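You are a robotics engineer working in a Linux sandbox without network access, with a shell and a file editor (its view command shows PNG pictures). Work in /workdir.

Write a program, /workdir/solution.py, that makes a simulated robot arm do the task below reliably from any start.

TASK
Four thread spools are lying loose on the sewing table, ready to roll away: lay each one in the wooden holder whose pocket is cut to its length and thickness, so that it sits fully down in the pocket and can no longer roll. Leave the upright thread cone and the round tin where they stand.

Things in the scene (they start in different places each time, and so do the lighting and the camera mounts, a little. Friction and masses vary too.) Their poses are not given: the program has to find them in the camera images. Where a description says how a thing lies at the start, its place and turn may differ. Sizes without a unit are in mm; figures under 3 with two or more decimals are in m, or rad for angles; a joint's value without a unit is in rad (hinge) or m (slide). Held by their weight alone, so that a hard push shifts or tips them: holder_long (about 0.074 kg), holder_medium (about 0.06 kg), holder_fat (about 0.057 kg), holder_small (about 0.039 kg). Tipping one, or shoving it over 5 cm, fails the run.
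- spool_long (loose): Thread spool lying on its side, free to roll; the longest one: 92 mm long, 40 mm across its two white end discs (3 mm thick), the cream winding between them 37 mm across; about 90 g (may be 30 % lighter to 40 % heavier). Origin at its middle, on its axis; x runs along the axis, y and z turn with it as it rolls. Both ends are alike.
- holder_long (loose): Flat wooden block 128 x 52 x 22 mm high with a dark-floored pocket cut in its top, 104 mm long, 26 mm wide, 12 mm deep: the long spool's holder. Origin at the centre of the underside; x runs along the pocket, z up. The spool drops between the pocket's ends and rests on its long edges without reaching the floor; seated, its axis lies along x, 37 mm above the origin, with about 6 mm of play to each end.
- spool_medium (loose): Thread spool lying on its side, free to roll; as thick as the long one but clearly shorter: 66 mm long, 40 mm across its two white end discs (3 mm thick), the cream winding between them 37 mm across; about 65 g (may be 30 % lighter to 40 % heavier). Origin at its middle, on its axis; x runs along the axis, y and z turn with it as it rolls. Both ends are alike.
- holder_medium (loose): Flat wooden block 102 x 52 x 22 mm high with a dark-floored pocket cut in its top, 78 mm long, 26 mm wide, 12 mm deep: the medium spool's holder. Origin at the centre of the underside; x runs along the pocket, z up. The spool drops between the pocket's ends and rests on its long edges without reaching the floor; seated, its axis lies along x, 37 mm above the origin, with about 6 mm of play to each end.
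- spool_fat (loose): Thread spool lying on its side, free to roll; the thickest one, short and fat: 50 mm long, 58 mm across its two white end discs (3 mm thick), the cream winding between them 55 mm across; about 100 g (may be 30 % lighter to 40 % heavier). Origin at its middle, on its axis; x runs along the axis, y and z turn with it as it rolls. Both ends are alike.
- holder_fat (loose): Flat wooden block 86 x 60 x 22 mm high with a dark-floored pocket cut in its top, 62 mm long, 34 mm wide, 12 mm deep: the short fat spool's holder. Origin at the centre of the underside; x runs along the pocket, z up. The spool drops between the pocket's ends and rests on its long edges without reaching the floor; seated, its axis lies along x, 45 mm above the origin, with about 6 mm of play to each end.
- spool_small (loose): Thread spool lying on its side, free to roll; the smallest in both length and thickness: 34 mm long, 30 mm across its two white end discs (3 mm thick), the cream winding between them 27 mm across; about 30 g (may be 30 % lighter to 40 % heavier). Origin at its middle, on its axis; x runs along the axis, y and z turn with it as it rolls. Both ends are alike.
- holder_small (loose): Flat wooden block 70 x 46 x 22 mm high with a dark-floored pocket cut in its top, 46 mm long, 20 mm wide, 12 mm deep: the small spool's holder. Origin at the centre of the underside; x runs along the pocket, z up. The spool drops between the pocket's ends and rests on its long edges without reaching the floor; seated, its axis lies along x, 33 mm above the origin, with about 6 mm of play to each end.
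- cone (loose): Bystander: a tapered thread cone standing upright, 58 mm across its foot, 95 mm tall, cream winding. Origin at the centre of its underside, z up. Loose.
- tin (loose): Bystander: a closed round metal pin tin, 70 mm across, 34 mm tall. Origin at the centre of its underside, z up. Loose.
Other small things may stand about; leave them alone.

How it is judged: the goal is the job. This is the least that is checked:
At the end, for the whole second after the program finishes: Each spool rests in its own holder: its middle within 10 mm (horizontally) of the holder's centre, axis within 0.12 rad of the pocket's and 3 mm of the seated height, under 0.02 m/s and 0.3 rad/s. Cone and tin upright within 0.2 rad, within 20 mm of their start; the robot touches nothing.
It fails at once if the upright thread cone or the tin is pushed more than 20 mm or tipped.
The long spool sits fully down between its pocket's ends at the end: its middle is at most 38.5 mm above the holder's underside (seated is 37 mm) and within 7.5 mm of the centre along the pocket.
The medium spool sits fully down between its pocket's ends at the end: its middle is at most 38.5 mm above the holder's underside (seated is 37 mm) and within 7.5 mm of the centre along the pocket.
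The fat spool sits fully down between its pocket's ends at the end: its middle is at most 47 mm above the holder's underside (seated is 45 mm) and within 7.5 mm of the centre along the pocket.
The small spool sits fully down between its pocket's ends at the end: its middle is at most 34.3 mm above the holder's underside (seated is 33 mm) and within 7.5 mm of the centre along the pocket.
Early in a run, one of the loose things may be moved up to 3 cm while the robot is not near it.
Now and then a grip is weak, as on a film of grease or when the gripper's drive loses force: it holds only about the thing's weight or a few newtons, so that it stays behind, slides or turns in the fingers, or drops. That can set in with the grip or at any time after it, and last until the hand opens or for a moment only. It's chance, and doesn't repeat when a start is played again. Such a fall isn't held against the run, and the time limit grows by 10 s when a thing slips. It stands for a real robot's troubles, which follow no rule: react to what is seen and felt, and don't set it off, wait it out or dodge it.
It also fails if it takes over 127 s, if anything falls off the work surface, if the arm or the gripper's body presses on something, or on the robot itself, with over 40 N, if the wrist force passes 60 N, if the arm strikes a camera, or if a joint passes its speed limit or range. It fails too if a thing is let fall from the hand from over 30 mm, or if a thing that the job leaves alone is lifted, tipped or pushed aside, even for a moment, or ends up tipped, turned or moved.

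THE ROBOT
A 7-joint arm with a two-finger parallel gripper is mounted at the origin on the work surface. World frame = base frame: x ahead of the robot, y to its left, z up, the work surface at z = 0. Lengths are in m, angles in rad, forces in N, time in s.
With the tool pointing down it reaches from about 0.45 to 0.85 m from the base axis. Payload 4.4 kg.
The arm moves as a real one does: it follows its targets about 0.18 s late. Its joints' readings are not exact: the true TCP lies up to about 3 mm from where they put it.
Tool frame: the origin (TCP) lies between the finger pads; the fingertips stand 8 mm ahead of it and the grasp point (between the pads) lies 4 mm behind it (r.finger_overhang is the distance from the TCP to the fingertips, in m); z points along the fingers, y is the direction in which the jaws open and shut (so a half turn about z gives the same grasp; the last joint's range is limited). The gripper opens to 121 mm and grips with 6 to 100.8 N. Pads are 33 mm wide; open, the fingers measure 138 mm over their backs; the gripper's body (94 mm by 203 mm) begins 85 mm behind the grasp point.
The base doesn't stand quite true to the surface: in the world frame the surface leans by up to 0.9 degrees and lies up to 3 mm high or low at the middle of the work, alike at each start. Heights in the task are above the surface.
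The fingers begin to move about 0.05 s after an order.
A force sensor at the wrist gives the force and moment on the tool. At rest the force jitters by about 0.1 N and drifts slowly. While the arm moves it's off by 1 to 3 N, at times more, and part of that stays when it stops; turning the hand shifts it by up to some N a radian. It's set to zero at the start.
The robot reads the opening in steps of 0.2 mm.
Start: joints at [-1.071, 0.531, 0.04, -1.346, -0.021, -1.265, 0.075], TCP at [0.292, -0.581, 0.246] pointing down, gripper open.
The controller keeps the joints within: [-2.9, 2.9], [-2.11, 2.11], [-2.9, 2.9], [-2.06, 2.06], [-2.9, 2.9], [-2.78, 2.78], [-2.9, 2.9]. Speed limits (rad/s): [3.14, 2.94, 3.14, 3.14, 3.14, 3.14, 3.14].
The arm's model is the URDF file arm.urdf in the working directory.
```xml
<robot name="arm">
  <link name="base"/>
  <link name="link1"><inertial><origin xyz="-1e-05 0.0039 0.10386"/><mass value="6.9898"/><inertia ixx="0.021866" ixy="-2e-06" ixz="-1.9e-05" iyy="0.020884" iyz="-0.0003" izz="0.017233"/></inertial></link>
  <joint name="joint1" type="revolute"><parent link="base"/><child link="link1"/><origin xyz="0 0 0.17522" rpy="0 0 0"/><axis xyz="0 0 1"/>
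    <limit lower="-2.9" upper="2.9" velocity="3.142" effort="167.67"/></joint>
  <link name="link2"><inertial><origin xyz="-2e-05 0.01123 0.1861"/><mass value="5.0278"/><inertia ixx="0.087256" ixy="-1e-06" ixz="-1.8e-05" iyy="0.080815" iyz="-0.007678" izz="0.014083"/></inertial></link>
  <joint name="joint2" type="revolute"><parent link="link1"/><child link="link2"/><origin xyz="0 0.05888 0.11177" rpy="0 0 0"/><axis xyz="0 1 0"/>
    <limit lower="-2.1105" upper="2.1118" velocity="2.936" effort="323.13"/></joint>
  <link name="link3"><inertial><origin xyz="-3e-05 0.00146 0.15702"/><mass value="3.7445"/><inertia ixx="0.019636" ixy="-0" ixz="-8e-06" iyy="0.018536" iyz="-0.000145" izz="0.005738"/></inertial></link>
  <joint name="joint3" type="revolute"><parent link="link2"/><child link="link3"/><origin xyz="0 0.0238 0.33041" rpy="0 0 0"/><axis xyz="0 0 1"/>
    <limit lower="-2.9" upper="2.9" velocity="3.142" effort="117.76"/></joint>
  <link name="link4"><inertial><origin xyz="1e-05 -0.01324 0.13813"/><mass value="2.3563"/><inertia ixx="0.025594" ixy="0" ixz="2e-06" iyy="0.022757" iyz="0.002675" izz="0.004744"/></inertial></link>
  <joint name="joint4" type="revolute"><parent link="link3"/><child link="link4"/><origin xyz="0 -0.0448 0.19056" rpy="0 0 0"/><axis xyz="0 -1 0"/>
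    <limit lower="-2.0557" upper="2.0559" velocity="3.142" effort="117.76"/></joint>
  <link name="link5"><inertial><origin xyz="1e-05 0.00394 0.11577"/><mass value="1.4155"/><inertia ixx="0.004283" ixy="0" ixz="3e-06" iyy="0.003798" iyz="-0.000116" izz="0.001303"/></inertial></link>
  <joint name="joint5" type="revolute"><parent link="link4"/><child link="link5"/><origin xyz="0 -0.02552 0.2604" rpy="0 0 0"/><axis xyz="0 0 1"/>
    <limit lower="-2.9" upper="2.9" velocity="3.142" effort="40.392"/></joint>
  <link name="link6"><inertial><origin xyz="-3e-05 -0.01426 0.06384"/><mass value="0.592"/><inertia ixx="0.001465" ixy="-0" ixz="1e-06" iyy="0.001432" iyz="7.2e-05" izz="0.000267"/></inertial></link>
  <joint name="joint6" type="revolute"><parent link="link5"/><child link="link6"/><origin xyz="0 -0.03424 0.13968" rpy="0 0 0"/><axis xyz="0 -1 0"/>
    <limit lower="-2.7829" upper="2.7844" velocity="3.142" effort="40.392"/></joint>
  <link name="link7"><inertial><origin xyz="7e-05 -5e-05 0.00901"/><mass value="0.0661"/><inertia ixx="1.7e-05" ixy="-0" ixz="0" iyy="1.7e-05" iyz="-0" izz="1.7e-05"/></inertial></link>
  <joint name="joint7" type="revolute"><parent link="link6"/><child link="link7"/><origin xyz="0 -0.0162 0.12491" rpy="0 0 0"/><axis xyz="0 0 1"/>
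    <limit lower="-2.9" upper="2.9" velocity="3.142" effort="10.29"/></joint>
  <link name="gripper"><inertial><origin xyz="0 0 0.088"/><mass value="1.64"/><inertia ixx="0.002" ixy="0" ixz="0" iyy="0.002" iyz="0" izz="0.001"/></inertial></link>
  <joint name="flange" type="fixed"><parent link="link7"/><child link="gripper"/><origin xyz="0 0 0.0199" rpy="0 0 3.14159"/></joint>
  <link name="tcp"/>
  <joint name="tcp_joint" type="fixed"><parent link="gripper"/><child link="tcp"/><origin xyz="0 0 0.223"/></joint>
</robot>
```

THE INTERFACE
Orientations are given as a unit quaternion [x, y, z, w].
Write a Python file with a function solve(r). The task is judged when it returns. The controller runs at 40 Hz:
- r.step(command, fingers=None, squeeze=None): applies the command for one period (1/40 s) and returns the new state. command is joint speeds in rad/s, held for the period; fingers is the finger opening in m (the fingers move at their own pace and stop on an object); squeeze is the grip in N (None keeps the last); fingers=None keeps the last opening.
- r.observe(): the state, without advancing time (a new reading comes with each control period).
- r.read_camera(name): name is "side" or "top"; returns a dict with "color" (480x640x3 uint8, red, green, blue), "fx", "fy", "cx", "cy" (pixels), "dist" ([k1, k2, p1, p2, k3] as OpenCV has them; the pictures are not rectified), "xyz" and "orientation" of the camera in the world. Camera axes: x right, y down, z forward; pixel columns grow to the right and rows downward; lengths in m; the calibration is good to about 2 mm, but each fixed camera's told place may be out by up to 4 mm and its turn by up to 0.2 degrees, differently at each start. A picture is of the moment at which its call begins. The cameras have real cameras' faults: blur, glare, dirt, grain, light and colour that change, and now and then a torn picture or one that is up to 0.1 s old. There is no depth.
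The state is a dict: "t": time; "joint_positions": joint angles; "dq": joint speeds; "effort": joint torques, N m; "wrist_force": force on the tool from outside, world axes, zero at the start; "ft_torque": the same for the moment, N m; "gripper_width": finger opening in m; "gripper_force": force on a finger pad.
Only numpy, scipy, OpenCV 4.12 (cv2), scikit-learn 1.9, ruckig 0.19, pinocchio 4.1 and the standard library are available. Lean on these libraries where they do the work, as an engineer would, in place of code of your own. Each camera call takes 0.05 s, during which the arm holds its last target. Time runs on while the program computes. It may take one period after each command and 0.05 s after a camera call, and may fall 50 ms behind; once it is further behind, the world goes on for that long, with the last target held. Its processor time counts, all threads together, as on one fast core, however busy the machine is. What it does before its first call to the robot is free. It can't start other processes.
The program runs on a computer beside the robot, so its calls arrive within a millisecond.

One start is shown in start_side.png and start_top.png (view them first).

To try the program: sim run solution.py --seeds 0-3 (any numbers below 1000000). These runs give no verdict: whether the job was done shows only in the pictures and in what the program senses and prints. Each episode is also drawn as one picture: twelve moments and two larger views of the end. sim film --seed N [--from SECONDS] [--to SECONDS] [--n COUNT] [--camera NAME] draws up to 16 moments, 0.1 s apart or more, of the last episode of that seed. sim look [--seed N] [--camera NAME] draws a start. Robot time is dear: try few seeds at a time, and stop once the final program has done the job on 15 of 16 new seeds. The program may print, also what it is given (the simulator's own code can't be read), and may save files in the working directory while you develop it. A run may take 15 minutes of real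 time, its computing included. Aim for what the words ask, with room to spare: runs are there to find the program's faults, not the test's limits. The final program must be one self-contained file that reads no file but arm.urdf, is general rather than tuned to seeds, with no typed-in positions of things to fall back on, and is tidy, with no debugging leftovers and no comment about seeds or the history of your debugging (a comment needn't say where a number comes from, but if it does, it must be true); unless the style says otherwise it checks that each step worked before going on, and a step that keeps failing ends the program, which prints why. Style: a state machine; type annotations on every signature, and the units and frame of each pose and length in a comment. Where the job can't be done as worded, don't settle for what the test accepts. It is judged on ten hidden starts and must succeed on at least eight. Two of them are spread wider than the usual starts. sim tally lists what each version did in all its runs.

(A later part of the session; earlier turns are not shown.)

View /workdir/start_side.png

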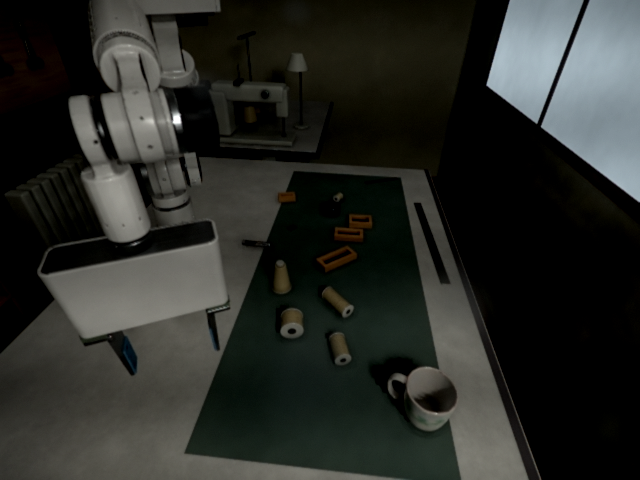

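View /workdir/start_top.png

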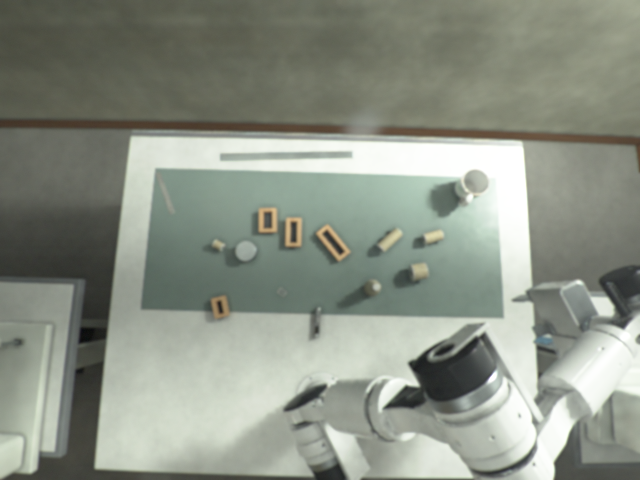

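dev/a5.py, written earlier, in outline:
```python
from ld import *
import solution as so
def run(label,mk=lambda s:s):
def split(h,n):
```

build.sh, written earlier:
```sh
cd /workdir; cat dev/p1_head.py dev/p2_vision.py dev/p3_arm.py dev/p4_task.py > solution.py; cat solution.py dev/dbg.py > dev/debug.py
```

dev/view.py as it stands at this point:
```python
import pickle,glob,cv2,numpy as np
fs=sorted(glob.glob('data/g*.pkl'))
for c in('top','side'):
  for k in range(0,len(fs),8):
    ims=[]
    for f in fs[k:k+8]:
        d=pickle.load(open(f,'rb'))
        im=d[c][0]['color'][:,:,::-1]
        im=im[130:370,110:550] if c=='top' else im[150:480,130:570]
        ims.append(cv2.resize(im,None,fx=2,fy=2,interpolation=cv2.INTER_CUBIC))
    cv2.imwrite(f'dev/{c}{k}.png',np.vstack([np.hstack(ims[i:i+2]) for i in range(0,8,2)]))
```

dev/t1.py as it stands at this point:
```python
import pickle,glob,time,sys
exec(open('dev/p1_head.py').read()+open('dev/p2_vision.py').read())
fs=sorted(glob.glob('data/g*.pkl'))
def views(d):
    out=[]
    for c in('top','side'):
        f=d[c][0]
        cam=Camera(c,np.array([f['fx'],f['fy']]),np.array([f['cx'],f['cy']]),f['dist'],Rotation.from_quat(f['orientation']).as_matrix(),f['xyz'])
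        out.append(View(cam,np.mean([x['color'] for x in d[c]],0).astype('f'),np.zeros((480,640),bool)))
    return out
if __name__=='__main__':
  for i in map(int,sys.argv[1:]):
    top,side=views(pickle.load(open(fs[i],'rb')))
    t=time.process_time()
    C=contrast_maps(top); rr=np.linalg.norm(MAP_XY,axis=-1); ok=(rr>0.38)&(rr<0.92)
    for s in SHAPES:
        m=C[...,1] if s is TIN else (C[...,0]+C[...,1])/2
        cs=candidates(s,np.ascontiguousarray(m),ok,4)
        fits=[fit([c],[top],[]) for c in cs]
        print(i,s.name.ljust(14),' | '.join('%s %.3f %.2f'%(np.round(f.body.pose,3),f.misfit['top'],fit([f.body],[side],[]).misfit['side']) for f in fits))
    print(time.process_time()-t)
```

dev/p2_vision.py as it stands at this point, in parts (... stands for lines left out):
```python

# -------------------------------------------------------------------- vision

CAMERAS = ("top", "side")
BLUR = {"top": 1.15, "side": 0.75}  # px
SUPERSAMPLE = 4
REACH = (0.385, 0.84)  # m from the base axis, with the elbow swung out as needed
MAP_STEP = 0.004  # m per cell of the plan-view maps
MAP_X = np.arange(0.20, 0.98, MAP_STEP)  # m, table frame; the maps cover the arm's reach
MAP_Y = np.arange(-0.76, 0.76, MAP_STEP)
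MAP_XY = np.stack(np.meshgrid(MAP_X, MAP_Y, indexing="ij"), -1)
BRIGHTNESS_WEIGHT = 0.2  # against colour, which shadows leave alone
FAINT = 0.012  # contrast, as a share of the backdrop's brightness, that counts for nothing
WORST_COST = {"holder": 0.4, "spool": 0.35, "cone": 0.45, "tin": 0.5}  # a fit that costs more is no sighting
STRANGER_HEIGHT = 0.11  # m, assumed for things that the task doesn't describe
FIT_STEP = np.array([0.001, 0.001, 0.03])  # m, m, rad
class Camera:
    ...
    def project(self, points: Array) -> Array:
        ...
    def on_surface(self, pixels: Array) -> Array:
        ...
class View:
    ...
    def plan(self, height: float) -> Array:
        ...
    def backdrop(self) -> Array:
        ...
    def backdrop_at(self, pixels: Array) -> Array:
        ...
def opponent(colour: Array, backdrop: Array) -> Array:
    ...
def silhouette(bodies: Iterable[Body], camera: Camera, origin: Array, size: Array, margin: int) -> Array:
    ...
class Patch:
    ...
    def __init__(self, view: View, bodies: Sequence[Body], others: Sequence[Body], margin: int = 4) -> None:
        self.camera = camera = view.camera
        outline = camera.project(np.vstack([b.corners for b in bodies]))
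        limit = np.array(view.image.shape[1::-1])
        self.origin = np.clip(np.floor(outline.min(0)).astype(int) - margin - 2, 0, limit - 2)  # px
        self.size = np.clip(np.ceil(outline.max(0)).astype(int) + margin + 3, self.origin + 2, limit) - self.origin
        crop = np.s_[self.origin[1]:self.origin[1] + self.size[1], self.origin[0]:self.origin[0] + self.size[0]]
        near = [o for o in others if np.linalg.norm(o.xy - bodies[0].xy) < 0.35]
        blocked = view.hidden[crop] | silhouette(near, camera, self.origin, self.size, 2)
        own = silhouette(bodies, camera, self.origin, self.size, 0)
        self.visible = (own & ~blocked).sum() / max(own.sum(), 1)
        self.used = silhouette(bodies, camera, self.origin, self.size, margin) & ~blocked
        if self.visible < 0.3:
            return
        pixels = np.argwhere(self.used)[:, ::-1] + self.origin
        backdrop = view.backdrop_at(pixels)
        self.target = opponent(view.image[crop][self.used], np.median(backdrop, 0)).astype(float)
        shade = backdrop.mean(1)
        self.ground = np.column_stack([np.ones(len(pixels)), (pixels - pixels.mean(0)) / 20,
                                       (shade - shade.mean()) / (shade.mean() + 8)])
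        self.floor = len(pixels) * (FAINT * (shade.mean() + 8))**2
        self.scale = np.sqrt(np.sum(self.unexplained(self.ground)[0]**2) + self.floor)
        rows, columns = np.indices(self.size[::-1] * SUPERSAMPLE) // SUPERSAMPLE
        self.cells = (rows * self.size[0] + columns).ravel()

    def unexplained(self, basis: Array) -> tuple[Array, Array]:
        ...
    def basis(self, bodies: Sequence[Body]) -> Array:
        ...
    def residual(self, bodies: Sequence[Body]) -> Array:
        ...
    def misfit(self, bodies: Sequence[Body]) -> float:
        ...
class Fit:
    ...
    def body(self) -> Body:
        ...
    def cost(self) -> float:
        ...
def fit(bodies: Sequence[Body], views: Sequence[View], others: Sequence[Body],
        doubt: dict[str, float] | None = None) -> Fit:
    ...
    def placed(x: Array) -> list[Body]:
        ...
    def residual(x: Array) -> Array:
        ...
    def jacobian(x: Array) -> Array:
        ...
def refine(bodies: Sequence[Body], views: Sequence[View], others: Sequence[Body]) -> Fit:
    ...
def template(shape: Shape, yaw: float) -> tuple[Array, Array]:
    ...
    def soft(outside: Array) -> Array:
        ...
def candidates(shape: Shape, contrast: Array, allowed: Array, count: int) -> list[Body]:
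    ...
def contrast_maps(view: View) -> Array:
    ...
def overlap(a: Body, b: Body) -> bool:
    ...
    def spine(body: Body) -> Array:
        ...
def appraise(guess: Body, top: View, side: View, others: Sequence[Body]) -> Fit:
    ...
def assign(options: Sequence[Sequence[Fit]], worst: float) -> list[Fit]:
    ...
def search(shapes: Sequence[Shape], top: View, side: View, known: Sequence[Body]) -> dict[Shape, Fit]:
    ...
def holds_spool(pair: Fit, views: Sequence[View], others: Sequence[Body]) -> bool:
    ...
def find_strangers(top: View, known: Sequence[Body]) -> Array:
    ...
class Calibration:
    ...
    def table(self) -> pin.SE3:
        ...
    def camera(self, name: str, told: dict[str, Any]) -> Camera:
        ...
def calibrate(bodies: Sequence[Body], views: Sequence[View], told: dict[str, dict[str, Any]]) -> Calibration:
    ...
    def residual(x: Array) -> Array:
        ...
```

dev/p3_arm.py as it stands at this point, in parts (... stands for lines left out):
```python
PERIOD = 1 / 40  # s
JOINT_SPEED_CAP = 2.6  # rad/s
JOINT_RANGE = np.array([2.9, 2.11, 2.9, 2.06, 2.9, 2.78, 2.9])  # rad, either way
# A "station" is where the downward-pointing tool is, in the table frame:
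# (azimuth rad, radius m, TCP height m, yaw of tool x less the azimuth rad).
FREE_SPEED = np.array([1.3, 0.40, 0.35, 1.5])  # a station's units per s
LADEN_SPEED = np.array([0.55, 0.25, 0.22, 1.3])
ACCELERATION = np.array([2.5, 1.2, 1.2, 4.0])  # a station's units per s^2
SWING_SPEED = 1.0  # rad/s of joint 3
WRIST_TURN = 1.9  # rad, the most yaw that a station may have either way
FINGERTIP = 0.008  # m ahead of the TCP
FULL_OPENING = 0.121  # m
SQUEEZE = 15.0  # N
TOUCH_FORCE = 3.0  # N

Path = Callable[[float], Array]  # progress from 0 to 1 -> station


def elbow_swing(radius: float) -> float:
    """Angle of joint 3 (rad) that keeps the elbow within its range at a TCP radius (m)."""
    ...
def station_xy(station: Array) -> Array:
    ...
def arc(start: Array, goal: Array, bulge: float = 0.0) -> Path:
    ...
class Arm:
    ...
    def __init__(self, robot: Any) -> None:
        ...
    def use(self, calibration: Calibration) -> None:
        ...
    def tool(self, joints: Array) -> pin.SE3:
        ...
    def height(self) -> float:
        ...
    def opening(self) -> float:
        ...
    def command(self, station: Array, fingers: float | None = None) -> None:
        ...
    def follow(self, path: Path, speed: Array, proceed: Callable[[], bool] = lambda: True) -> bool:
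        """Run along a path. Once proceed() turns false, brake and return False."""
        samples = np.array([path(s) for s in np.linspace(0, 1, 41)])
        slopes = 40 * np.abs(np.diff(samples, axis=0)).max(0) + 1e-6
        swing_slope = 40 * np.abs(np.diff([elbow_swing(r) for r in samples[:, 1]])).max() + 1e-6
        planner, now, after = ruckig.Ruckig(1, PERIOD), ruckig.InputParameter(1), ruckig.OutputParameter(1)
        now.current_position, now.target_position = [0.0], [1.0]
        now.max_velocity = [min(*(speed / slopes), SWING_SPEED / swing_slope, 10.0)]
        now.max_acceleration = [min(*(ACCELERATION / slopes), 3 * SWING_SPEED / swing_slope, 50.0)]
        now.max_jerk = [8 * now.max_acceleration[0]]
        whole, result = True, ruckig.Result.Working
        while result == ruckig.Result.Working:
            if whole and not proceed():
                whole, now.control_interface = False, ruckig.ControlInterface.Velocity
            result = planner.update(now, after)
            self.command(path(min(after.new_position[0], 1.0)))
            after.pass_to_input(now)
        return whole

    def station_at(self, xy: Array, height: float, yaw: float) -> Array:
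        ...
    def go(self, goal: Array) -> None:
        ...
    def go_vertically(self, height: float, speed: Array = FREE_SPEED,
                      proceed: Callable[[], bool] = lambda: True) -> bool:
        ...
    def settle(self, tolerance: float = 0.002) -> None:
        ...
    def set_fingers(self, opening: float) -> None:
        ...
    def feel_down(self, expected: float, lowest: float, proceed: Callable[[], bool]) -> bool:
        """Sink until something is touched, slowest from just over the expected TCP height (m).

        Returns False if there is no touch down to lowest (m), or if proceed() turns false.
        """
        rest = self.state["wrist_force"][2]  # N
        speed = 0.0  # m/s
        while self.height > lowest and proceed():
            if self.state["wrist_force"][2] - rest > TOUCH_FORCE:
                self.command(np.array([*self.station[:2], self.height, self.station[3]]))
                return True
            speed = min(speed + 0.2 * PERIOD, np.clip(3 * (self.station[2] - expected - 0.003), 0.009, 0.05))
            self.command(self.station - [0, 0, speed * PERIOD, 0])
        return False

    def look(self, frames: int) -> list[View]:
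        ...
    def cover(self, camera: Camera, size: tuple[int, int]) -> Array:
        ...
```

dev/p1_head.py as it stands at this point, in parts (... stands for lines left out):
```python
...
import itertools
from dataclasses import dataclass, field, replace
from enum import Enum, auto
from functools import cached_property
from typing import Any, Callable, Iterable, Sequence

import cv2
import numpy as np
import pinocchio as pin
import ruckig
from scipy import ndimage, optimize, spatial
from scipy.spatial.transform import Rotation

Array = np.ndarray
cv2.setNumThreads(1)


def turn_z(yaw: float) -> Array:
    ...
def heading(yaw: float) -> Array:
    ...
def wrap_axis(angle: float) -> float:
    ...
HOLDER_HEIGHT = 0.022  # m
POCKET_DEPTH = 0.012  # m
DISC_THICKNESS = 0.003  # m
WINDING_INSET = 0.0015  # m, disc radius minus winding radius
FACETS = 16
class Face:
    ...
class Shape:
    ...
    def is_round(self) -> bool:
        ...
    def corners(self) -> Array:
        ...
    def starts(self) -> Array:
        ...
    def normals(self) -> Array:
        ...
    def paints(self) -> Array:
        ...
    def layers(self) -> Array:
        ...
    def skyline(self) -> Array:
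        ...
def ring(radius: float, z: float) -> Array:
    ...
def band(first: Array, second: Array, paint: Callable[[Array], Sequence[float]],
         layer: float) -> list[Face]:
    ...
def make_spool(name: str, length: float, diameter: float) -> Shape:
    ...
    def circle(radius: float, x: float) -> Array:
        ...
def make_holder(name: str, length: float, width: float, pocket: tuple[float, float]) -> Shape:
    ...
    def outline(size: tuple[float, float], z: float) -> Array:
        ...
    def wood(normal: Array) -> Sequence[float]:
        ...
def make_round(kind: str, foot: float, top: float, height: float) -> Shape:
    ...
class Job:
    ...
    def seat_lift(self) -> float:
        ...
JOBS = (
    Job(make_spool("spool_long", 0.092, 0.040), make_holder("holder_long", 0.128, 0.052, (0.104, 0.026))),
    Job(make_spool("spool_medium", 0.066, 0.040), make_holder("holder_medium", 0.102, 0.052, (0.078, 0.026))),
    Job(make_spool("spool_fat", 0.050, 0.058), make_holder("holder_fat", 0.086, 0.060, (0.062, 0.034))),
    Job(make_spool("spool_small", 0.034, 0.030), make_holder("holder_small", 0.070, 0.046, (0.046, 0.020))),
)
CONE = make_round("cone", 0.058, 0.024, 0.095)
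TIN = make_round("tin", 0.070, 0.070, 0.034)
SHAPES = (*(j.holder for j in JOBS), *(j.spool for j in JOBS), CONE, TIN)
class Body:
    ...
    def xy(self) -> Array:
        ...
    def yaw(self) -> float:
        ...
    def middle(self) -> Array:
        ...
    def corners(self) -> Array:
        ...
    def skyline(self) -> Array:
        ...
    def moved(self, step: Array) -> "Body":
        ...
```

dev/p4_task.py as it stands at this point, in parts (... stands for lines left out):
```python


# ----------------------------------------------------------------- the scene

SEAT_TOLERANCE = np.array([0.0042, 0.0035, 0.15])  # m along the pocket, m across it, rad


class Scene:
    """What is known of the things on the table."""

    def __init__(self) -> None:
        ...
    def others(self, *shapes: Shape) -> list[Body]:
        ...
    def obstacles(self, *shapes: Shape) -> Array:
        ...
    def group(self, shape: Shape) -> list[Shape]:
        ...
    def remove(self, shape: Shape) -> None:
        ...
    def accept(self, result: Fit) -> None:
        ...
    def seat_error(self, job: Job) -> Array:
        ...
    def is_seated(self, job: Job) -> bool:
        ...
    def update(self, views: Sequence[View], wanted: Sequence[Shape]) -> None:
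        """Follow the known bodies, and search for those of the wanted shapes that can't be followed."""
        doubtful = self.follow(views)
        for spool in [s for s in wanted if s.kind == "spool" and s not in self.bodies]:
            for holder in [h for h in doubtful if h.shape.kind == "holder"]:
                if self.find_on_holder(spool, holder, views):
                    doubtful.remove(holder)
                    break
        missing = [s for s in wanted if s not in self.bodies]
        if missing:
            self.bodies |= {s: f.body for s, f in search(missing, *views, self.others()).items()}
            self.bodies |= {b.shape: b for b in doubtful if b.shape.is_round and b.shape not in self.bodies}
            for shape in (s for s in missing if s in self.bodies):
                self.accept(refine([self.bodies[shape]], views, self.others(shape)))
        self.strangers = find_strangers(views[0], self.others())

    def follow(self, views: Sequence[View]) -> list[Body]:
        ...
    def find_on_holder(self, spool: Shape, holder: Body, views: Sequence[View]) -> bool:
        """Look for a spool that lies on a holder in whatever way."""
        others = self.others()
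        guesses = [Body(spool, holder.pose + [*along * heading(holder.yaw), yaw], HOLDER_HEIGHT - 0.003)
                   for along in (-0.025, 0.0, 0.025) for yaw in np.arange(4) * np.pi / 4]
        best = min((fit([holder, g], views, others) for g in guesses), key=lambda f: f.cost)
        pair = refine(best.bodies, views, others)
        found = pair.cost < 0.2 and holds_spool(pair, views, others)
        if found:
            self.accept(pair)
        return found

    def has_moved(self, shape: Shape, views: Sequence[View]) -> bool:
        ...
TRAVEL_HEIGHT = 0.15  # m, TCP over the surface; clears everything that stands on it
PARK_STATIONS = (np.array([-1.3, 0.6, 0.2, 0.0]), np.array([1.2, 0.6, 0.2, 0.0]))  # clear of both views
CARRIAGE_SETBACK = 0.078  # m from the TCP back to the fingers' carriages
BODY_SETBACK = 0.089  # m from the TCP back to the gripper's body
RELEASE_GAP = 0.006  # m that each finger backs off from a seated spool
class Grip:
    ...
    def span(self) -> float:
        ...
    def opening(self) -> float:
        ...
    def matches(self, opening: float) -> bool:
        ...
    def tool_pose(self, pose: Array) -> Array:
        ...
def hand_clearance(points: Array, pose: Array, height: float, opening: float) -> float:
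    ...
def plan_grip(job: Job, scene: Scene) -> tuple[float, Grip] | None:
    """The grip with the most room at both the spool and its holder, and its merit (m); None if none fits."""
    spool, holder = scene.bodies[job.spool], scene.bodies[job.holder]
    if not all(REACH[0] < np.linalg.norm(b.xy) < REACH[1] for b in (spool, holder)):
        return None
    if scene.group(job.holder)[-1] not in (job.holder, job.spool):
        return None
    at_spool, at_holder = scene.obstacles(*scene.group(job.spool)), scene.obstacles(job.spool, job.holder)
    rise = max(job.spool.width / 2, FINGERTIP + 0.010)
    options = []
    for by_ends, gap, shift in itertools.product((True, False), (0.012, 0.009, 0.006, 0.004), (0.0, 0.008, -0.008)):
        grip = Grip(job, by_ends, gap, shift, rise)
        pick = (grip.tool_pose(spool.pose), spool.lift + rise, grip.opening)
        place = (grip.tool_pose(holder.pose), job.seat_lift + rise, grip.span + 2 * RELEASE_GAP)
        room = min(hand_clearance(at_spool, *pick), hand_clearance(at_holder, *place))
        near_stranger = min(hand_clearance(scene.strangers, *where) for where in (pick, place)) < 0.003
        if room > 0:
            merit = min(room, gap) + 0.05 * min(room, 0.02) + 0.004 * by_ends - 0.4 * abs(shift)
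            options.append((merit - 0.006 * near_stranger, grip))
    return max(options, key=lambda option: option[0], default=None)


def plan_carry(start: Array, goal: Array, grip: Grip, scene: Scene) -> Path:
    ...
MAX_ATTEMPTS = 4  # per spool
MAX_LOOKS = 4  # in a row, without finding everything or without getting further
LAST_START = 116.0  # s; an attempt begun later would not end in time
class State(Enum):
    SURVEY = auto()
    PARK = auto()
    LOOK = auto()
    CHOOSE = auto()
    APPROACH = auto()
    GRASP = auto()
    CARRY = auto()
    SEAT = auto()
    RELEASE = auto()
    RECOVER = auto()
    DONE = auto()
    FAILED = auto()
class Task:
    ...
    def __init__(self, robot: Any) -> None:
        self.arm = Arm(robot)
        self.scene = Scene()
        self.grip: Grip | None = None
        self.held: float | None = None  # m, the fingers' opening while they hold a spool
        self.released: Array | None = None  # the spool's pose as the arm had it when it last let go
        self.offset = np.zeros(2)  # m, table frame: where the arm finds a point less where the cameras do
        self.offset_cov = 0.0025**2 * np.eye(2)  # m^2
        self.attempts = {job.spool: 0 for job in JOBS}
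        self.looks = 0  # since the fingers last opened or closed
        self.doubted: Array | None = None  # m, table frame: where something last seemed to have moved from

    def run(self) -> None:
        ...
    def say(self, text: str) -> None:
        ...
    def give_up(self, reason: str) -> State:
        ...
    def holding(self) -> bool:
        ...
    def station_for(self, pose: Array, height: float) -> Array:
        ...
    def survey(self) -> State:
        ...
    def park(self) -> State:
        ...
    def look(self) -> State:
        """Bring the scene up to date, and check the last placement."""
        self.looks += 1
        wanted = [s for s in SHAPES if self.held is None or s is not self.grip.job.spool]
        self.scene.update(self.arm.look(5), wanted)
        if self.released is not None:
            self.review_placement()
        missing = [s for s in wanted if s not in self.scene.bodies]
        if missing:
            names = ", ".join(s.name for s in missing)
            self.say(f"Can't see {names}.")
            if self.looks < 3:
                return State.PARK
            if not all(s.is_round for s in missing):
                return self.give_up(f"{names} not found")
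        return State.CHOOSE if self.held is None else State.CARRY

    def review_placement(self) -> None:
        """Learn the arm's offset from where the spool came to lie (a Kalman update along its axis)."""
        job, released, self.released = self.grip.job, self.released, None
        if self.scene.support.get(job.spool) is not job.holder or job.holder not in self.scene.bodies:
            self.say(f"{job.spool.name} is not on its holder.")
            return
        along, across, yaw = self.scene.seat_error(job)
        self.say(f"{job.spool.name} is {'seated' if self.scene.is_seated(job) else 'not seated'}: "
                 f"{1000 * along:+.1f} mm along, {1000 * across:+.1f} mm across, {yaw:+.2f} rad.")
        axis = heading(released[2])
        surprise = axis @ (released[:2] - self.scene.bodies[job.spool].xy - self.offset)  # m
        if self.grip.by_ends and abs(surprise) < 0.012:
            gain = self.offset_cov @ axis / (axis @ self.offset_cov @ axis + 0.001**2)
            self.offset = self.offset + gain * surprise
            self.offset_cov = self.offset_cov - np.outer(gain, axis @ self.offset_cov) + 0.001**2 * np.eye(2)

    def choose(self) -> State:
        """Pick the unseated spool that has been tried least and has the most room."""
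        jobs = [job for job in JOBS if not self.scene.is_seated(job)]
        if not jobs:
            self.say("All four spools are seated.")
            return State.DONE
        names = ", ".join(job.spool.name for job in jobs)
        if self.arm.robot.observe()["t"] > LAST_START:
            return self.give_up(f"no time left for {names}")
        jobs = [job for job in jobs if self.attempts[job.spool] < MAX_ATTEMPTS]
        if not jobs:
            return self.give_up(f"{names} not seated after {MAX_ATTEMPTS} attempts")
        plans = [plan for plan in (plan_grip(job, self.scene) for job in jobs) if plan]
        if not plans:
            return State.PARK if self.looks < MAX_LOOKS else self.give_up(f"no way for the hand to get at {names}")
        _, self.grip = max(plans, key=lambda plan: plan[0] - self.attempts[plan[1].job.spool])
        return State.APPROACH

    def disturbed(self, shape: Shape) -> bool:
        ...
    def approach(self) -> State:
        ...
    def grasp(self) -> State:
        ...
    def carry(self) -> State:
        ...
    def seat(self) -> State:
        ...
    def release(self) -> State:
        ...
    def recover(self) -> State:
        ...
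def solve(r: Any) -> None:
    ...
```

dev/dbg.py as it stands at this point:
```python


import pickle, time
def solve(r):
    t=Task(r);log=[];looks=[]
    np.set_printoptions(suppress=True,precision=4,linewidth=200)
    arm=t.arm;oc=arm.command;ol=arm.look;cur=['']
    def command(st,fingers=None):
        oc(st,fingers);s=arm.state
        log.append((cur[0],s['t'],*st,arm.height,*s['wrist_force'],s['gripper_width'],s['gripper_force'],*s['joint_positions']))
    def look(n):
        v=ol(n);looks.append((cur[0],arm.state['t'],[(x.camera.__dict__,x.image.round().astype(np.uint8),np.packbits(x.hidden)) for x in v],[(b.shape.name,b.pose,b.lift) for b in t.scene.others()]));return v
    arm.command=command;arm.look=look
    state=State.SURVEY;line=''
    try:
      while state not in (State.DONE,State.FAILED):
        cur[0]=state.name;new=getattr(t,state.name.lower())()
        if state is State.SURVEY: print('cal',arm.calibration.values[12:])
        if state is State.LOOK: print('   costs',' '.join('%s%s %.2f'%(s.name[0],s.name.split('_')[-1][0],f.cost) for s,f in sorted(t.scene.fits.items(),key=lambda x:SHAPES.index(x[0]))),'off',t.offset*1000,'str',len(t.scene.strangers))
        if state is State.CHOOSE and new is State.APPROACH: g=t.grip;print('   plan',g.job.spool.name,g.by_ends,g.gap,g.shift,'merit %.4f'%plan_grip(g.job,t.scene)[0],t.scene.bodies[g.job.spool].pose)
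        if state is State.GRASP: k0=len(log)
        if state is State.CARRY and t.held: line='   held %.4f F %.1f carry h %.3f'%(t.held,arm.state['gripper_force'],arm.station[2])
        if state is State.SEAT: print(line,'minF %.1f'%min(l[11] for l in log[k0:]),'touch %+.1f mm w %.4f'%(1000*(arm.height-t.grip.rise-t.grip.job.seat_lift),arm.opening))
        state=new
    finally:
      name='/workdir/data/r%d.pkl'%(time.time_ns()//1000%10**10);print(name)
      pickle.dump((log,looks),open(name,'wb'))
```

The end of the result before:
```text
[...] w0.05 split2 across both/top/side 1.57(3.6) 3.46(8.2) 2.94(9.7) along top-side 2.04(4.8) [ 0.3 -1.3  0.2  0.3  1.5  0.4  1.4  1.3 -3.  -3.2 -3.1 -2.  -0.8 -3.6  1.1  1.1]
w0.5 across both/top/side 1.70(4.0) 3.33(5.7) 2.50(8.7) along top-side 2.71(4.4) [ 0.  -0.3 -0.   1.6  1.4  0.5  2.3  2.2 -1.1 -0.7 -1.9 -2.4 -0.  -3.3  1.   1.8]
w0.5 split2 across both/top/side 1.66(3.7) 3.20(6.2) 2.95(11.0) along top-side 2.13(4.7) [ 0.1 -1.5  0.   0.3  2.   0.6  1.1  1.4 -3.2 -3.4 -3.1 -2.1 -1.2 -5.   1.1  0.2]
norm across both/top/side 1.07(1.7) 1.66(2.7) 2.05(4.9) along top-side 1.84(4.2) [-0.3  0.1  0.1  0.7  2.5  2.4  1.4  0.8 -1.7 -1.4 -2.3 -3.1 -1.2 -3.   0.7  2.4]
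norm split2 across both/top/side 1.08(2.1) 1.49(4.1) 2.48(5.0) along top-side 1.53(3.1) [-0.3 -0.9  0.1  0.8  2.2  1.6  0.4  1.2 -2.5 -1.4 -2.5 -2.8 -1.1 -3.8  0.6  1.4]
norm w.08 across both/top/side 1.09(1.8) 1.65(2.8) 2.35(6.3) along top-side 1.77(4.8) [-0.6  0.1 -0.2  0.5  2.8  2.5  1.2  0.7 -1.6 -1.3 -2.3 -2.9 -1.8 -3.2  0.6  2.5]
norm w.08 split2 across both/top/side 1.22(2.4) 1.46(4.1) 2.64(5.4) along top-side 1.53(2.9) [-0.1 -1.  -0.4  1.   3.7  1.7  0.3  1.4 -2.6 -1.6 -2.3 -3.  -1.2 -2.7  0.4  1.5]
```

```bash
cd /workdir; cat > dev/a6.py <<'E'
from a5 import *
import a5
op=so.opponent
def mk(k,g=1):
  def op2(c,b):
    if g!=1: c=(np.maximum(c,0)/128)**g*128;b=(np.maximum(b,0)/128)**g*128
    o=op(c,b);l=o[...,2:]/so.BRIGHTNESS_WEIGHT;m=np.median(l);return np.concatenate([o[...,:2]/(l+k*m)*(1+k)*m,o[...,2:]],-1)
  return op2
G=[]
for f in sorted(glob.glob('data/g*.pkl')):
    d=pickle.load(open(f,'rb'))
    V=[View(Calibration().camera(c,d[c][0]),np.mean([x['color'] for x in d[c]],0).astype('f'),np.zeros((480,640),bool)) for c in CAMERAS]
    G.append((V,[x.body for x in search(SHAPES,*V,[]).values()],{c:d[c][0] for c in CAMERAS}))
def stereo():
    E=[];P=[];M=[];Y=[]
    for V,B,told in G:
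        cal=calibrate(B,V,told);P.append(cal.values[12:]);V2=[replace(v,camera=cal.camera(v.camera.name,told[v.camera.name])) for v in V]
        for b in B[:8]:
            r=[refine([b],[v],[x for x in B if x is not b]) for v in V2];E.append(r[0].body.xy-r[1].body.xy);M.append([x.misfit.get(c,1) for x,c in zip(r,CAMERAS)]);Y.append(wrap_axis(r[0].body.yaw-r[1].body.yaw))
    E=np.abs(E)*1000
    print('    stereo p50/p90',np.percentile(E,50,axis=0).round(2),np.percentile(E,90,axis=0).round(2),'yaw',np.percentile(np.abs(Y),90).round(3),'plane',(np.mean(P,0)*1e3).round(1),(np.std(P,0)*1e3).round(1),'misfit',np.median(M,0).round(3),np.max(M,0).round(2))
run('base');stereo()
for k,g in((.3,1),(0.0,1),(1,1),(.3,2.2),(100,2.2)):
    so.opponent=mk(k,g);run('k%g g%g'%(k,g));stereo()
so.opponent=mk(.3)
for bt,bs in((.9,.55),(1.4,.95)):
    so.BLUR.update(top=bt,side=bs);run('blur %g'%bt);stereo()
E
OMP_NUM_THREADS=1 python dev/a6.py
```

```text
base across both/top/side 1.75(3.4) 2.71(4.9) 2.50(8.4) along top-side 2.69(4.5) [ 0.  -0.1 -0.3  1.7  1.5  0.5  2.9  1.8 -0.9 -0.2 -1.4 -2.3 -1.1 -2.5  1.4  2.2]
    stereo p50/p90 [0.52 0.73] [1.56 1.85] yaw 0.034 plane [ 0.2  2.1 -3.7] [0.6 3.1 2.4] misfit [0.02  0.034] [0.14 0.56]
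k0.3 g1 across both/top/side 1.07(1.7) 1.66(2.7) 2.05(4.9) along top-side 1.84(4.2) [-0.3  0.1  0.1  0.7  2.5  2.4  1.4  0.8 -1.7 -1.4 -2.3 -3.1 -1.2 -3.   0.7  2.4]
    stereo p50/p90 [0.73 0.97] [1.82 2.39] yaw 0.048 plane [ 0.2  3.2 -3.7] [0.6 2.7 2.7] misfit [0.041 0.075] [0.16 0.5 ]
k0 g1 across both/top/side 1.14(2.3) 1.84(3.0) 2.29(5.4) along top-side 1.98(4.9) [-0.4 -0.1  0.1  0.2  2.5  2.   0.1  1.5 -1.9 -1.8 -2.8 -3.6 -1.3 -3.6  0.6  1.9]
    stereo p50/p90 [0.81 0.89] [2.   2.44] yaw 0.047 plane [ 0.1  2.6 -3.6] [0.6 1.9 2.7] misfit [0.049 0.097] [0.17 0.48]
k1 g1 across both/top/side 1.18(2.2) 1.61(3.0) 1.93(5.9) along top-side 1.64(2.9) [ 0.  -0.1 -0.1  1.   2.2  1.6  2.2  1.3 -1.5 -0.8 -2.  -2.8 -1.5 -3.   0.9  2.5]
    stereo p50/p90 [0.7  0.87] [1.91 2.27] yaw 0.034 plane [ 0.2  2.8 -3.8] [0.6 2.6 3. ] misfit [0.031 0.054] [0.15 0.51]
k0.3 g2.2 across both/top/side 1.54(2.9) 2.39(5.1) 4.38(14.0) along top-side 2.77(5.7) [ 0.  -0.7 -1.   0.   1.5  0.9  2.8  2.  -1.4 -0.5 -1.4 -2.3 -1.8 -3.1  1.6  1.5]
    stereo p50/p90 [0.7  0.87] [1.97 2.52] yaw 0.037 plane [ 0.2  1.6 -3.2] [0.6 3.1 2.8] misfit [0.025 0.05 ] [0.15 0.8 ]
k100 g2.2 across both/top/side 4.19(8.6) 5.38(8.5) 6.66(11.6) along top-side 7.23(19.0) [ 1.7 -0.1 -2.   2.3  2.9 -1.   3.1  1.6 -0.9  1.6 -1.1 -2.2 -0.2 -2.5  1.   2.3]
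    stereo p50/p90 [0.7  1.15] [2.06 3.62] yaw 0.045 plane [ 0.   2.  -1.9] [0.5 3.1 3.9] misfit [0.01  0.061] [0.09 0.81]
blur 0.9 across both/top/side 0.97(1.7) 1.28(2.2) 2.02(5.0) along top-side 1.39(2.9) [-0.2 -0.2  0.   0.8  2.4  2.7  1.   1.7 -1.3 -0.8 -2.2 -3.1 -1.4 -3.2  0.6  2. ]
    stereo p50/p90 [0.65 0.83] [1.81 2.41] yaw 0.05 plane [ 0.2  2.9 -3.5] [0.6 2.6 2.8] misfit [0.049 0.089] [0.17 0.51]
blur 1.4 across both/top/side 1.12(2.6) 2.09(4.9) 1.91(4.4) along top-side 1.87(3.8) [ 0.1 -0.4 -0.9  0.7  1.7  1.5  1.3  1.3 -2.1 -1.4 -2.5 -2.6 -1.4 -2.7  0.5  2.1]
    stereo p50/p90 [0.74 0.97] [2.04 2.35] yaw 0.05 plane [ 0.2  3.6 -3.6] [0.6 2.6 2.7] misfit [0.037 0.071] [0.16 1.  ]
```

```bash
cd /workdir; cat > dev/sub.py <<'E'
def sub(f,pairs):
    s=open(f).read()
    for a,b in pairs:
        assert a in s,(f,a); s=s.replace(a,b)
    open(f,'w').write(s)
E
python - <<'E'
import sys;sys.path.insert(0,'dev')
from sub import sub
sub('dev/p2_vision.py',[('{"top": 1.15, "side": 0.75}','{"top": 1.0, "side": 0.65}'),
("""        shade = backdrop.mean(1)
""","""        if len(bodies) > 1:  # one body shades the other: take colour relative to brightness
            self.target[:, :2] *= 1.5 / (self.target[:, 2:] / np.median(self.target[:, 2]) + 0.5)
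        shade = backdrop.mean(1)
""")])
s=open('dev/p3_arm.py').read()
a=s.index("        samples = np.array([path(s)");b=s.index("        now.max_jerk")
s=s[:a]+'''        progress = np.linspace(0, 1, 41)
        samples = np.array([path(s) for s in progress])
        samples = np.column_stack([samples, [elbow_swing(r) for r in samples[:, 1]]])
        strides = np.linalg.norm(np.diff(samples, axis=0) / [*speed, SWING_SPEED], ord=4, axis=1) + 1e-5  # s
        clock = np.concatenate([[0.0], np.cumsum(strides)])  # s along the path at full speed
        progress_at = interpolate.PchipInterpolator(clock, progress)
        rates = np.abs(np.diff(samples, axis=0) / strides[:, None]).max(0)
        planner, now, after = ruckig.Ruckig(1, PERIOD), ruckig.InputParameter(1), ruckig.OutputParameter(1)
        now.current_position, now.target_position, now.max_velocity = [0.0], [clock[-1]], [1.0]
        now.max_acceleration = [1 / max(*(rates / [*ACCELERATION, SWING_ACCELERATION]), 0.1)]
'''+s[b:]
open('dev/p3_arm.py','w').write(s)
sub('dev/p3_arm.py',[("path(min(after.new_position[0], 1.0))","path(float(progress_at(min(after.new_position[0], clock[-1]))))"),
("SWING_SPEED = 1.0  # rad/s of joint 3\n","SWING_SPEED, SWING_ACCELERATION = 1.1, 3.0  # rad/s and rad/s^2 of joint 3\n"),
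("TOUCH_FORCE = 3.0","TOUCH_FORCE = 2.0"),
('''        rest = self.state["wrist_force"][2]  # N
''','''        readings = []
        for _ in range(5):
            self.command(self.station)
            readings.append(self.state["wrist_force"][2])
        rest = np.median(readings)  # N
''')])
sub('dev/p1_head.py',[("import ndimage,","import interpolate, ndimage,")])
sub('dev/p4_task.py',[("[0.0042, 0.0035, 0.15]","[0.0035, 0.005, 0.15]"),
("if b.shape.is_round and b.shape not in self.bodies}","if b.shape.kind != \"spool\" and b.shape not in self.bodies}"),
("pair.cost < 0.2 and","pair.cost < 0.25 and"),
('''        missing = [s for s in wanted if s not in self.scene.bodies]
        if missing:
            names = ", ".join(s.name for s in missing)
            self.say(f"Can't see {names}.")
            if self.looks < 3:
                return State.PARK
            if not all(s.is_round for s in missing):
                return self.give_up(f"{names} not found")
''','''        missing = [s for s in wanted if s not in self.scene.bodies and s not in self.written_off]
        if missing:
            self.say(f"Can't see {', '.join(s.name for s in missing)}.")
            if self.looks < 3:
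                return State.PARK
            self.written_off += missing
'''),
("        self.looks = 0  # since","        self.written_off: list[Shape] = []  # not found from either side\n        self.looks = 0  # since"),
('''give_up(f"no way for the hand to get at {names}")''','''give_up(f"can't find or get at {names}")'''),
('''    spool, holder = scene.bodies[job.spool], scene.bodies[job.holder]
    if not all(REACH[0] < np.linalg.norm(b.xy) < REACH[1] for b in (spool, holder)):''','''    spool, holder = scene.bodies.get(job.spool), scene.bodies.get(job.holder)
    if not all(b and REACH[0] < np.linalg.norm(b.xy) < REACH[1] for b in (spool, holder)):'''),
(" is not job.holder or job.holder not in self.scene.bodies:"," is not job.holder:"),
])
sub('dev/dbg.py',[("def solve(r):","""_hs=holds_spool
GA={}
def holds_spool(pair,views,others):
    ps=[p for p in (Patch(v, pair.bodies, others) for v in views) if p.visible >= 0.3]
    GA[pair.body.shape.name[6:8]]=[round(p.misfit(pair.bodies[:1]) / p.misfit(pair.bodies),1) for p in ps]
    return _hs(pair,views,others)
def solve(r):"""),("'str',len(t.scene.strangers)","*([GA] if new is State.CHOOSE and all(map(t.scene.is_seated,JOBS)) else [])")])
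E
sh dev/build.sh; mkdir -p data/old; mv data/r* data/old; sim run dev/debug.py --seeds 6-9
```

```text
seed 6: ran (62.26 s, 5.76 s of it while the program computed)
  peaks (forces smoothed over 0.04 s; joint_speed as a share of its limit): {'wrist_N': 5.73, 'joint_speed': 0.55}
  printed:
    cal [ 0.0006  0.0011 -0.0077]
       costs hl 0.04 hm 0.03 hf 0.06 hs 0.03 sl 0.03 sm 0.03 sf 0.04 ss 0.05 cc 0.23 tt 0.14 off [0. 0.]
       plan spool_long True 0.012 0.0 merit 0.0170 [0.4295 0.1885 0.3724]
    [  8.7 s] Holding spool_long by its ends.
    [ 10.9 s] holder_long may have moved.
       costs hl 0.04 hm 0.03 hf 0.06 hs 0.03 sm 0.03 sf 0.04 ss 0.05 cc 0.22 tt 0.19 off [0. 0.]
       held 0.0919 F 15.0 carry h 0.074 minF 15.0 touch +1.0 mm w 0.0919
    [ 24.2 s] spool_long is seated: +1.2 mm along, -0.7 mm across, -0.00 rad.
       costs hl 0.06 hm 0.03 hf 0.06 hs 0.03 sl 0.06 sm 0.03 sf 0.04 ss 0.05 cc 0.22 tt 0.13 off [ 1.7618 -0.4823]
       plan spool_medium True 0.012 0.0 merit 0.0170 [ 0.6674 -0.1195  2.5848]
    [ 28.0 s] Holding spool_medium by its ends.
       held 0.0661 F 15.0 carry h 0.135 minF 15.0 touch -1.0 mm w 0.0661
    [ 37.4 s] spool_medium is seated: -0.6 mm along, -0.7 mm across, -0.01 rad.
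       costs hl 0.06 hm 0.05 hf 0.06 hs 0.03 sl 0.06 sm 0.05 sf 0.04 ss 0.05 cc 0.26 tt 0.12 off [1.5648 0.4008]
       plan spool_fat True 0.012 0.0 merit 0.0170 [ 0.6277 -0.3097  2.0552]
    [ 40.8 s] Holding spool_fat by its ends.
       held 0.0499 F 15.0 carry h 0.071 minF 15.0 touch +1.6 mm w 0.0499
    [ 49.1 s] spool_fat is seated: -0.5 mm along, +0.2 mm across, -0.02 rad.
       costs hl 0.06 hm 0.05 hf 0.07 hs 0.03 sl 0.06 sm 0.05 sf 0.07 ss 0.05 cc 0.24 tt 0.13 off [1.6507 0.4645]
       plan spool_small True 0.012 0.0 merit 0.0170 [0.3271 0.3061 2.3826]
    [ 53.4 s] Holding spool_small by its ends.
       held 0.0340 F 15.0 carry h 0.060 minF 15.0 touch +2.2 mm w 0.0340
    [ 60.9 s] spool_small is seated: -1.9 mm along, -0.8 mm across, +0.01 rad.
       costs hl 0.06 hm 0.05 hf 0.07 hs 0.04 sl 0.06 sm 0.05 sf 0.07 ss 0.04 cc 0.21 tt 0.14 off [2.967  0.4429] {'lo': [3.4, 3.4], 'me': [3.9, 4.1], 'fa': [4.3, 4.7], 'sm': [4.0, 2.4]}
    [ 60.9 s] All four spools are seated.
    /workdir/data/r157034269.pkl
seed 7: ran (63.99 s, 6.04 s of it while the program computed)
  peaks (forces smoothed over 0.04 s; joint_speed as a share of its limit): {'wrist_N': 5.15, 'joint_speed': 0.56}
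  printed:
    cal [ 0.0006  0.004  -0.0057]
       costs hl 0.03 hm 0.03 hf 0.03 hs 0.03 sl 0.02 sm 0.03 sf 0.06 ss 0.04 cc 0.24 tt 0.21 off [0. 0.]
       plan spool_long True 0.012 0.0 merit 0.0170 [0.6777 0.147  0.0262]
    [  8.5 s] Holding spool_long by its ends.
       held 0.0919 F 15.0 carry h 0.074 minF 15.0 touch +2.3 mm w 0.0919
    [ 16.9 s] spool_long is not seated: -3.6 mm along, +0.5 mm across, -0.00 rad.
       costs hl 0.04 hm 0.03 hf 0.03 hs 0.03 sl 0.04 sm 0.03 sf 0.06 ss 0.05 cc 0.22 tt 0.32 off [2.6369 1.493 ]
       plan spool_medium True 0.012 0.0 merit 0.0170 [0.5216 0.3863 1.2743]
    [ 20.3 s] Holding spool_medium by its ends.
       held 0.0661 F 15.0 carry h 0.074 minF 15.0 touch +0.3 mm w 0.0661
    [ 29.8 s] spool_medium is seated: +0.8 mm along, +0.8 mm across, +0.02 rad.
       costs hl 0.04 hm 0.06 hf 0.03 hs 0.03 sl 0.04 sm 0.06 sf 0.06 ss 0.05 cc 0.24 tt 0.24 off [2.4587 0.6594]
       plan spool_fat True 0.012 0.0 merit 0.0170 [ 0.471  -0.4912  1.1245]
    [ 32.9 s] Holding spool_fat by its ends.
       held 0.0499 F 15.0 carry h 0.076 minF 15.0 touch +2.8 mm w 0.0499
    [ 40.4 s] spool_fat is seated: +0.3 mm along, +0.7 mm across, -0.02 rad.
       costs hl 0.04 hm 0.06 hf 0.06 hs 0.03 sl 0.04 sm 0.06 sf 0.06 ss 0.05 cc 0.23 tt 0.25 off [2.1358 0.8726]
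       plan spool_small True 0.012 0.0 merit 0.0170 [ 0.6029 -0.0502  1.1478]
    [ 44.0 s] Holding spool_small by its ends.
       held 0.0340 F 15.0 carry h 0.072 minF 15.0 touch +0.1 mm w 0.0340
    [ 52.2 s] spool_small is seated: -0.4 mm along, -0.5 mm across, -0.01 rad.
       costs hl 0.04 hm 0.05 hf 0.05 hs 0.05 sl 0.04 sm 0.05 sf 0.05 ss 0.05 cc 0.21 tt 0.24 off [2.3226 0.9582]
       plan spool_long True 0.012 0.0 merit 0.0170 [0.437  0.2209 0.5086]
    [ 55.8 s] Holding spool_long by its ends.
       held 0.0919 F 15.0 carry h 0.074 minF 15.0 touch +0.5 mm w 0.0919
    [ 62.6 s] spool_long is seated: -0.3 mm along, +0.2 mm across, +0.00 rad.
       costs hl 0.05 hm 0.05 hf 0.05 hs 0.05 sl 0.05 sm 0.05 sf 0.05 ss 0.05 cc 0.21 tt 0.25 off [2.8763 1.7328] {'lo': [3.8, 7.8], 'me': [3.7, 8.6], 'fa': [6.1, 8.4], 'sm': [2.9, 4.3]}
    [ 62.6 s] All four spools are seated.
    /workdir/data/r163999485.pkl
seed 8: ran (64.23 s, 6.53 s of it while the program computed)
  peaks (forces smoothed over 0.04 s; joint_speed as a share of its limit): {'wrist_N': 5.27, 'joint_speed': 0.49}
  printed:
    cal [-0.0002  0.0032 -0.0058]
       costs hl 0.04 hm 0.03 hf 0.04 hs 0.03 sl 0.04 sm 0.03 sf 0.04 ss 0.04 cc 0.16 tt 0.19 off [0. 0.]
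       plan spool_long True 0.012 0.0 merit 0.0170 [ 0.4564 -0.374   0.5818]
    [  7.2 s] Holding spool_long by its ends.
    [ 11.1 s] holder_long may have moved.
       costs hl 0.04 hm 0.03 hf 0.04 hs 0.03 sm 0.04 sf 0.04 ss 0.04 cc 0.16 tt 0.19 off [0. 0.]
       held 0.0922 F 15.0 carry h 0.098 minF 14.9 touch +0.7 mm w 0.0922
    [ 25.0 s] spool_long is seated: +2.7 mm along, -0.1 mm across, -0.02 rad.
       costs hl 0.06 hm 0.03 hf 0.04 hs 0.03 sl 0.06 sm 0.04 sf 0.04 ss 0.04 cc 0.17 tt 0.18 off [ 2.0091 -0.4177]
       plan spool_medium True 0.012 0.0 merit 0.0170 [ 0.4245 -0.0276  2.9688]
    [ 29.2 s] Holding spool_medium by its ends.
       held 0.0661 F 15.0 carry h 0.062 minF 15.0 touch -0.6 mm w 0.0661
    [ 37.7 s] spool_medium is seated: -1.5 mm along, -0.6 mm across, -0.01 rad.
       costs hl 0.06 hm 0.05 hf 0.04 hs 0.03 sl 0.06 sm 0.05 sf 0.04 ss 0.03 cc 0.17 tt 0.18 off [1.5218 0.1315]
       plan spool_fat True 0.012 0.0 merit 0.0170 [0.5718 0.1249 1.8504]
    [ 41.1 s] Holding spool_fat by its ends.
       held 0.0499 F 15.0 carry h 0.106 minF 15.0 touch -0.1 mm w 0.0499
    [ 49.3 s] spool_fat is seated: +1.2 mm along, -0.1 mm across, -0.01 rad.
       costs hl 0.06 hm 0.05 hf 0.05 hs 0.03 sl 0.06 sm 0.05 sf 0.05 ss 0.04 cc 0.18 tt 0.17 off [ 1.9463 -0.565 ]
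       plan spool_small True 0.012 0.0 merit 0.0170 [0.4291 0.4312 2.4685]
    [ 52.3 s] Holding spool_small by its ends.
       held 0.0345 F 15.0 carry h 0.112 minF 15.0 touch -0.2 mm w 0.0345
    [ 62.9 s] spool_small is seated: -0.3 mm along, -0.6 mm across, +0.02 rad.
       costs hl 0.06 hm 0.05 hf 0.05 hs 0.07 sl 0.06 sm 0.05 sf 0.05 ss 0.07 cc 0.17 tt 0.17 off [1.7207 0.1068] {'fa': [4.5, 8.1], 'lo': [3.1, 6.1], 'me': [4.3, 6.5], 'sm': [2.1, 5.3]}
    [ 62.9 s] All four spools are seated.
    /workdir/data/r161307925.pkl
seed 9: ran (68.47 s, 6.49 s of it while the program computed)
  peaks (forces smoothed over 0.04 s; joint_speed as a share of its limit): {'wrist_N': 4.49, 'joint_speed': 0.56}
  printed:
    cal [ 0.0003  0.0038 -0.002 ]
    [  4.5 s] Can't see tin.
       costs hl 0.06 hm 0.14 hf 0.07 hs 0.13 sl 0.06 sm 0.04 sf 0.06 ss 0.05 cc 0.10 off [0. 0.]
       costs hl 0.11 hm 0.14 hf 0.12 hs 0.06 sl 0.04 sm 0.06 sf 0.04 ss 0.07 cc 0.10 tt 0.27 off [0. 0.]
       plan spool_medium True 0.012 0.0 merit 0.0170 [ 0.3619 -0.2886  1.9798]
    [ 10.3 s] Holding spool_medium by its ends.
       held 0.0661 F 15.0 carry h 0.074 minF 4.0 touch +1.3 mm w 0.0661
    [ 19.0 s] spool_medium is seated: +0.2 mm along, -0.7 mm across, -0.00 rad.
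       costs hl 0.10 hm 0.08 hf 0.12 hs 0.06 sl 0.04 sm 0.08 sf 0.05 ss 0.07 cc 0.10 tt 0.27 off [ 0.4189 -0.125 ]
       plan spool_small True 0.012 0.0 merit 0.0170 [0.6875 0.1615 1.714 ]
    [ 22.9 s] Holding spool_small by its ends.
       held 0.0338 F 15.0 carry h 0.096 minF 15.0 touch +2.3 mm w 0.0338
    [ 31.3 s] spool_small is seated: +3.1 mm along, +0.4 mm across, -0.03 rad.
       costs hl 0.08 hm 0.07 hf 0.08 hs 0.08 sl 0.05 sm 0.07 sf 0.05 ss 0.08 cc 0.11 tt 0.26 off [ 1.5588 -1.8589]
       plan spool_fat True 0.012 0.0 merit 0.0167 [0.4865 0.173  0.9179]
    [ 34.9 s] Holding spool_fat by its ends.
       held 0.0499 F 15.0 carry h 0.071 minF 15.0 touch +0.8 mm w 0.0499
    [ 42.7 s] spool_fat is seated: +2.4 mm along, -0.6 mm across, +0.01 rad.
       costs hl 0.10 hm 0.08 hf 0.11 hs 0.07 sl 0.04 sm 0.08 sf 0.11 ss 0.07 cc 0.10 tt 0.27 off [ 0.6115 -3.4062]
       plan spool_long False 0.012 0.0 merit 0.0130 [0.4283 0.3174 2.651 ]
    [ 47.0 s] Holding spool_long by its sides.
       held 0.0368 F 15.0 carry h 0.135 minF 15.0 touch +1.0 mm w 0.0368
    [ 56.6 s] spool_long is seated: +1.0 mm along, +1.8 mm across, +0.02 rad.
       costs hl 0.08 hm 0.08 hf 0.10 hs 0.06 sl 0.08 sm 0.08 sf 0.10 ss 0.06 cc 0.09 tt 0.32 off [ 0.6115 -3.4062]
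       plan spool_small True 0.012 0.0 merit 0.0170 [0.3843 0.2328 2.6579]
    [ 60.7 s] Holding spool_small by its ends.
       held 0.0340 F 15.0 carry h 0.060 minF 15.0 touch +0.0 mm w 0.0340
    [ 67.1 s] spool_small is seated: +0.1 mm along, +0.2 mm across, +0.00 rad.
       costs hl 0.07 hm 0.08 hf 0.10 hs 0.07 sl 0.07 sm 0.08 sf 0.10 ss 0.07 cc 0.14 tt 0.25 off [ 0.643  -3.4352] {'me': [4.2, 5.1], 'sm': [1.7, 3.2], 'fa': [3.7, 7.1], 'lo': [3.1, 9.0]}
    [ 67.1 s] All four spools are seated.
    /workdir/data/r175600831.pkl
seed 6 drawn, picture: /workdir/pics/film_29_6.png
seed 7 drawn, picture: /workdir/pics/film_29_7.png
seed 8 drawn, picture: /workdir/pics/film_29_8.png
seed 9 drawn, picture: /workdir/pics/film_29_9.png
4 run
```

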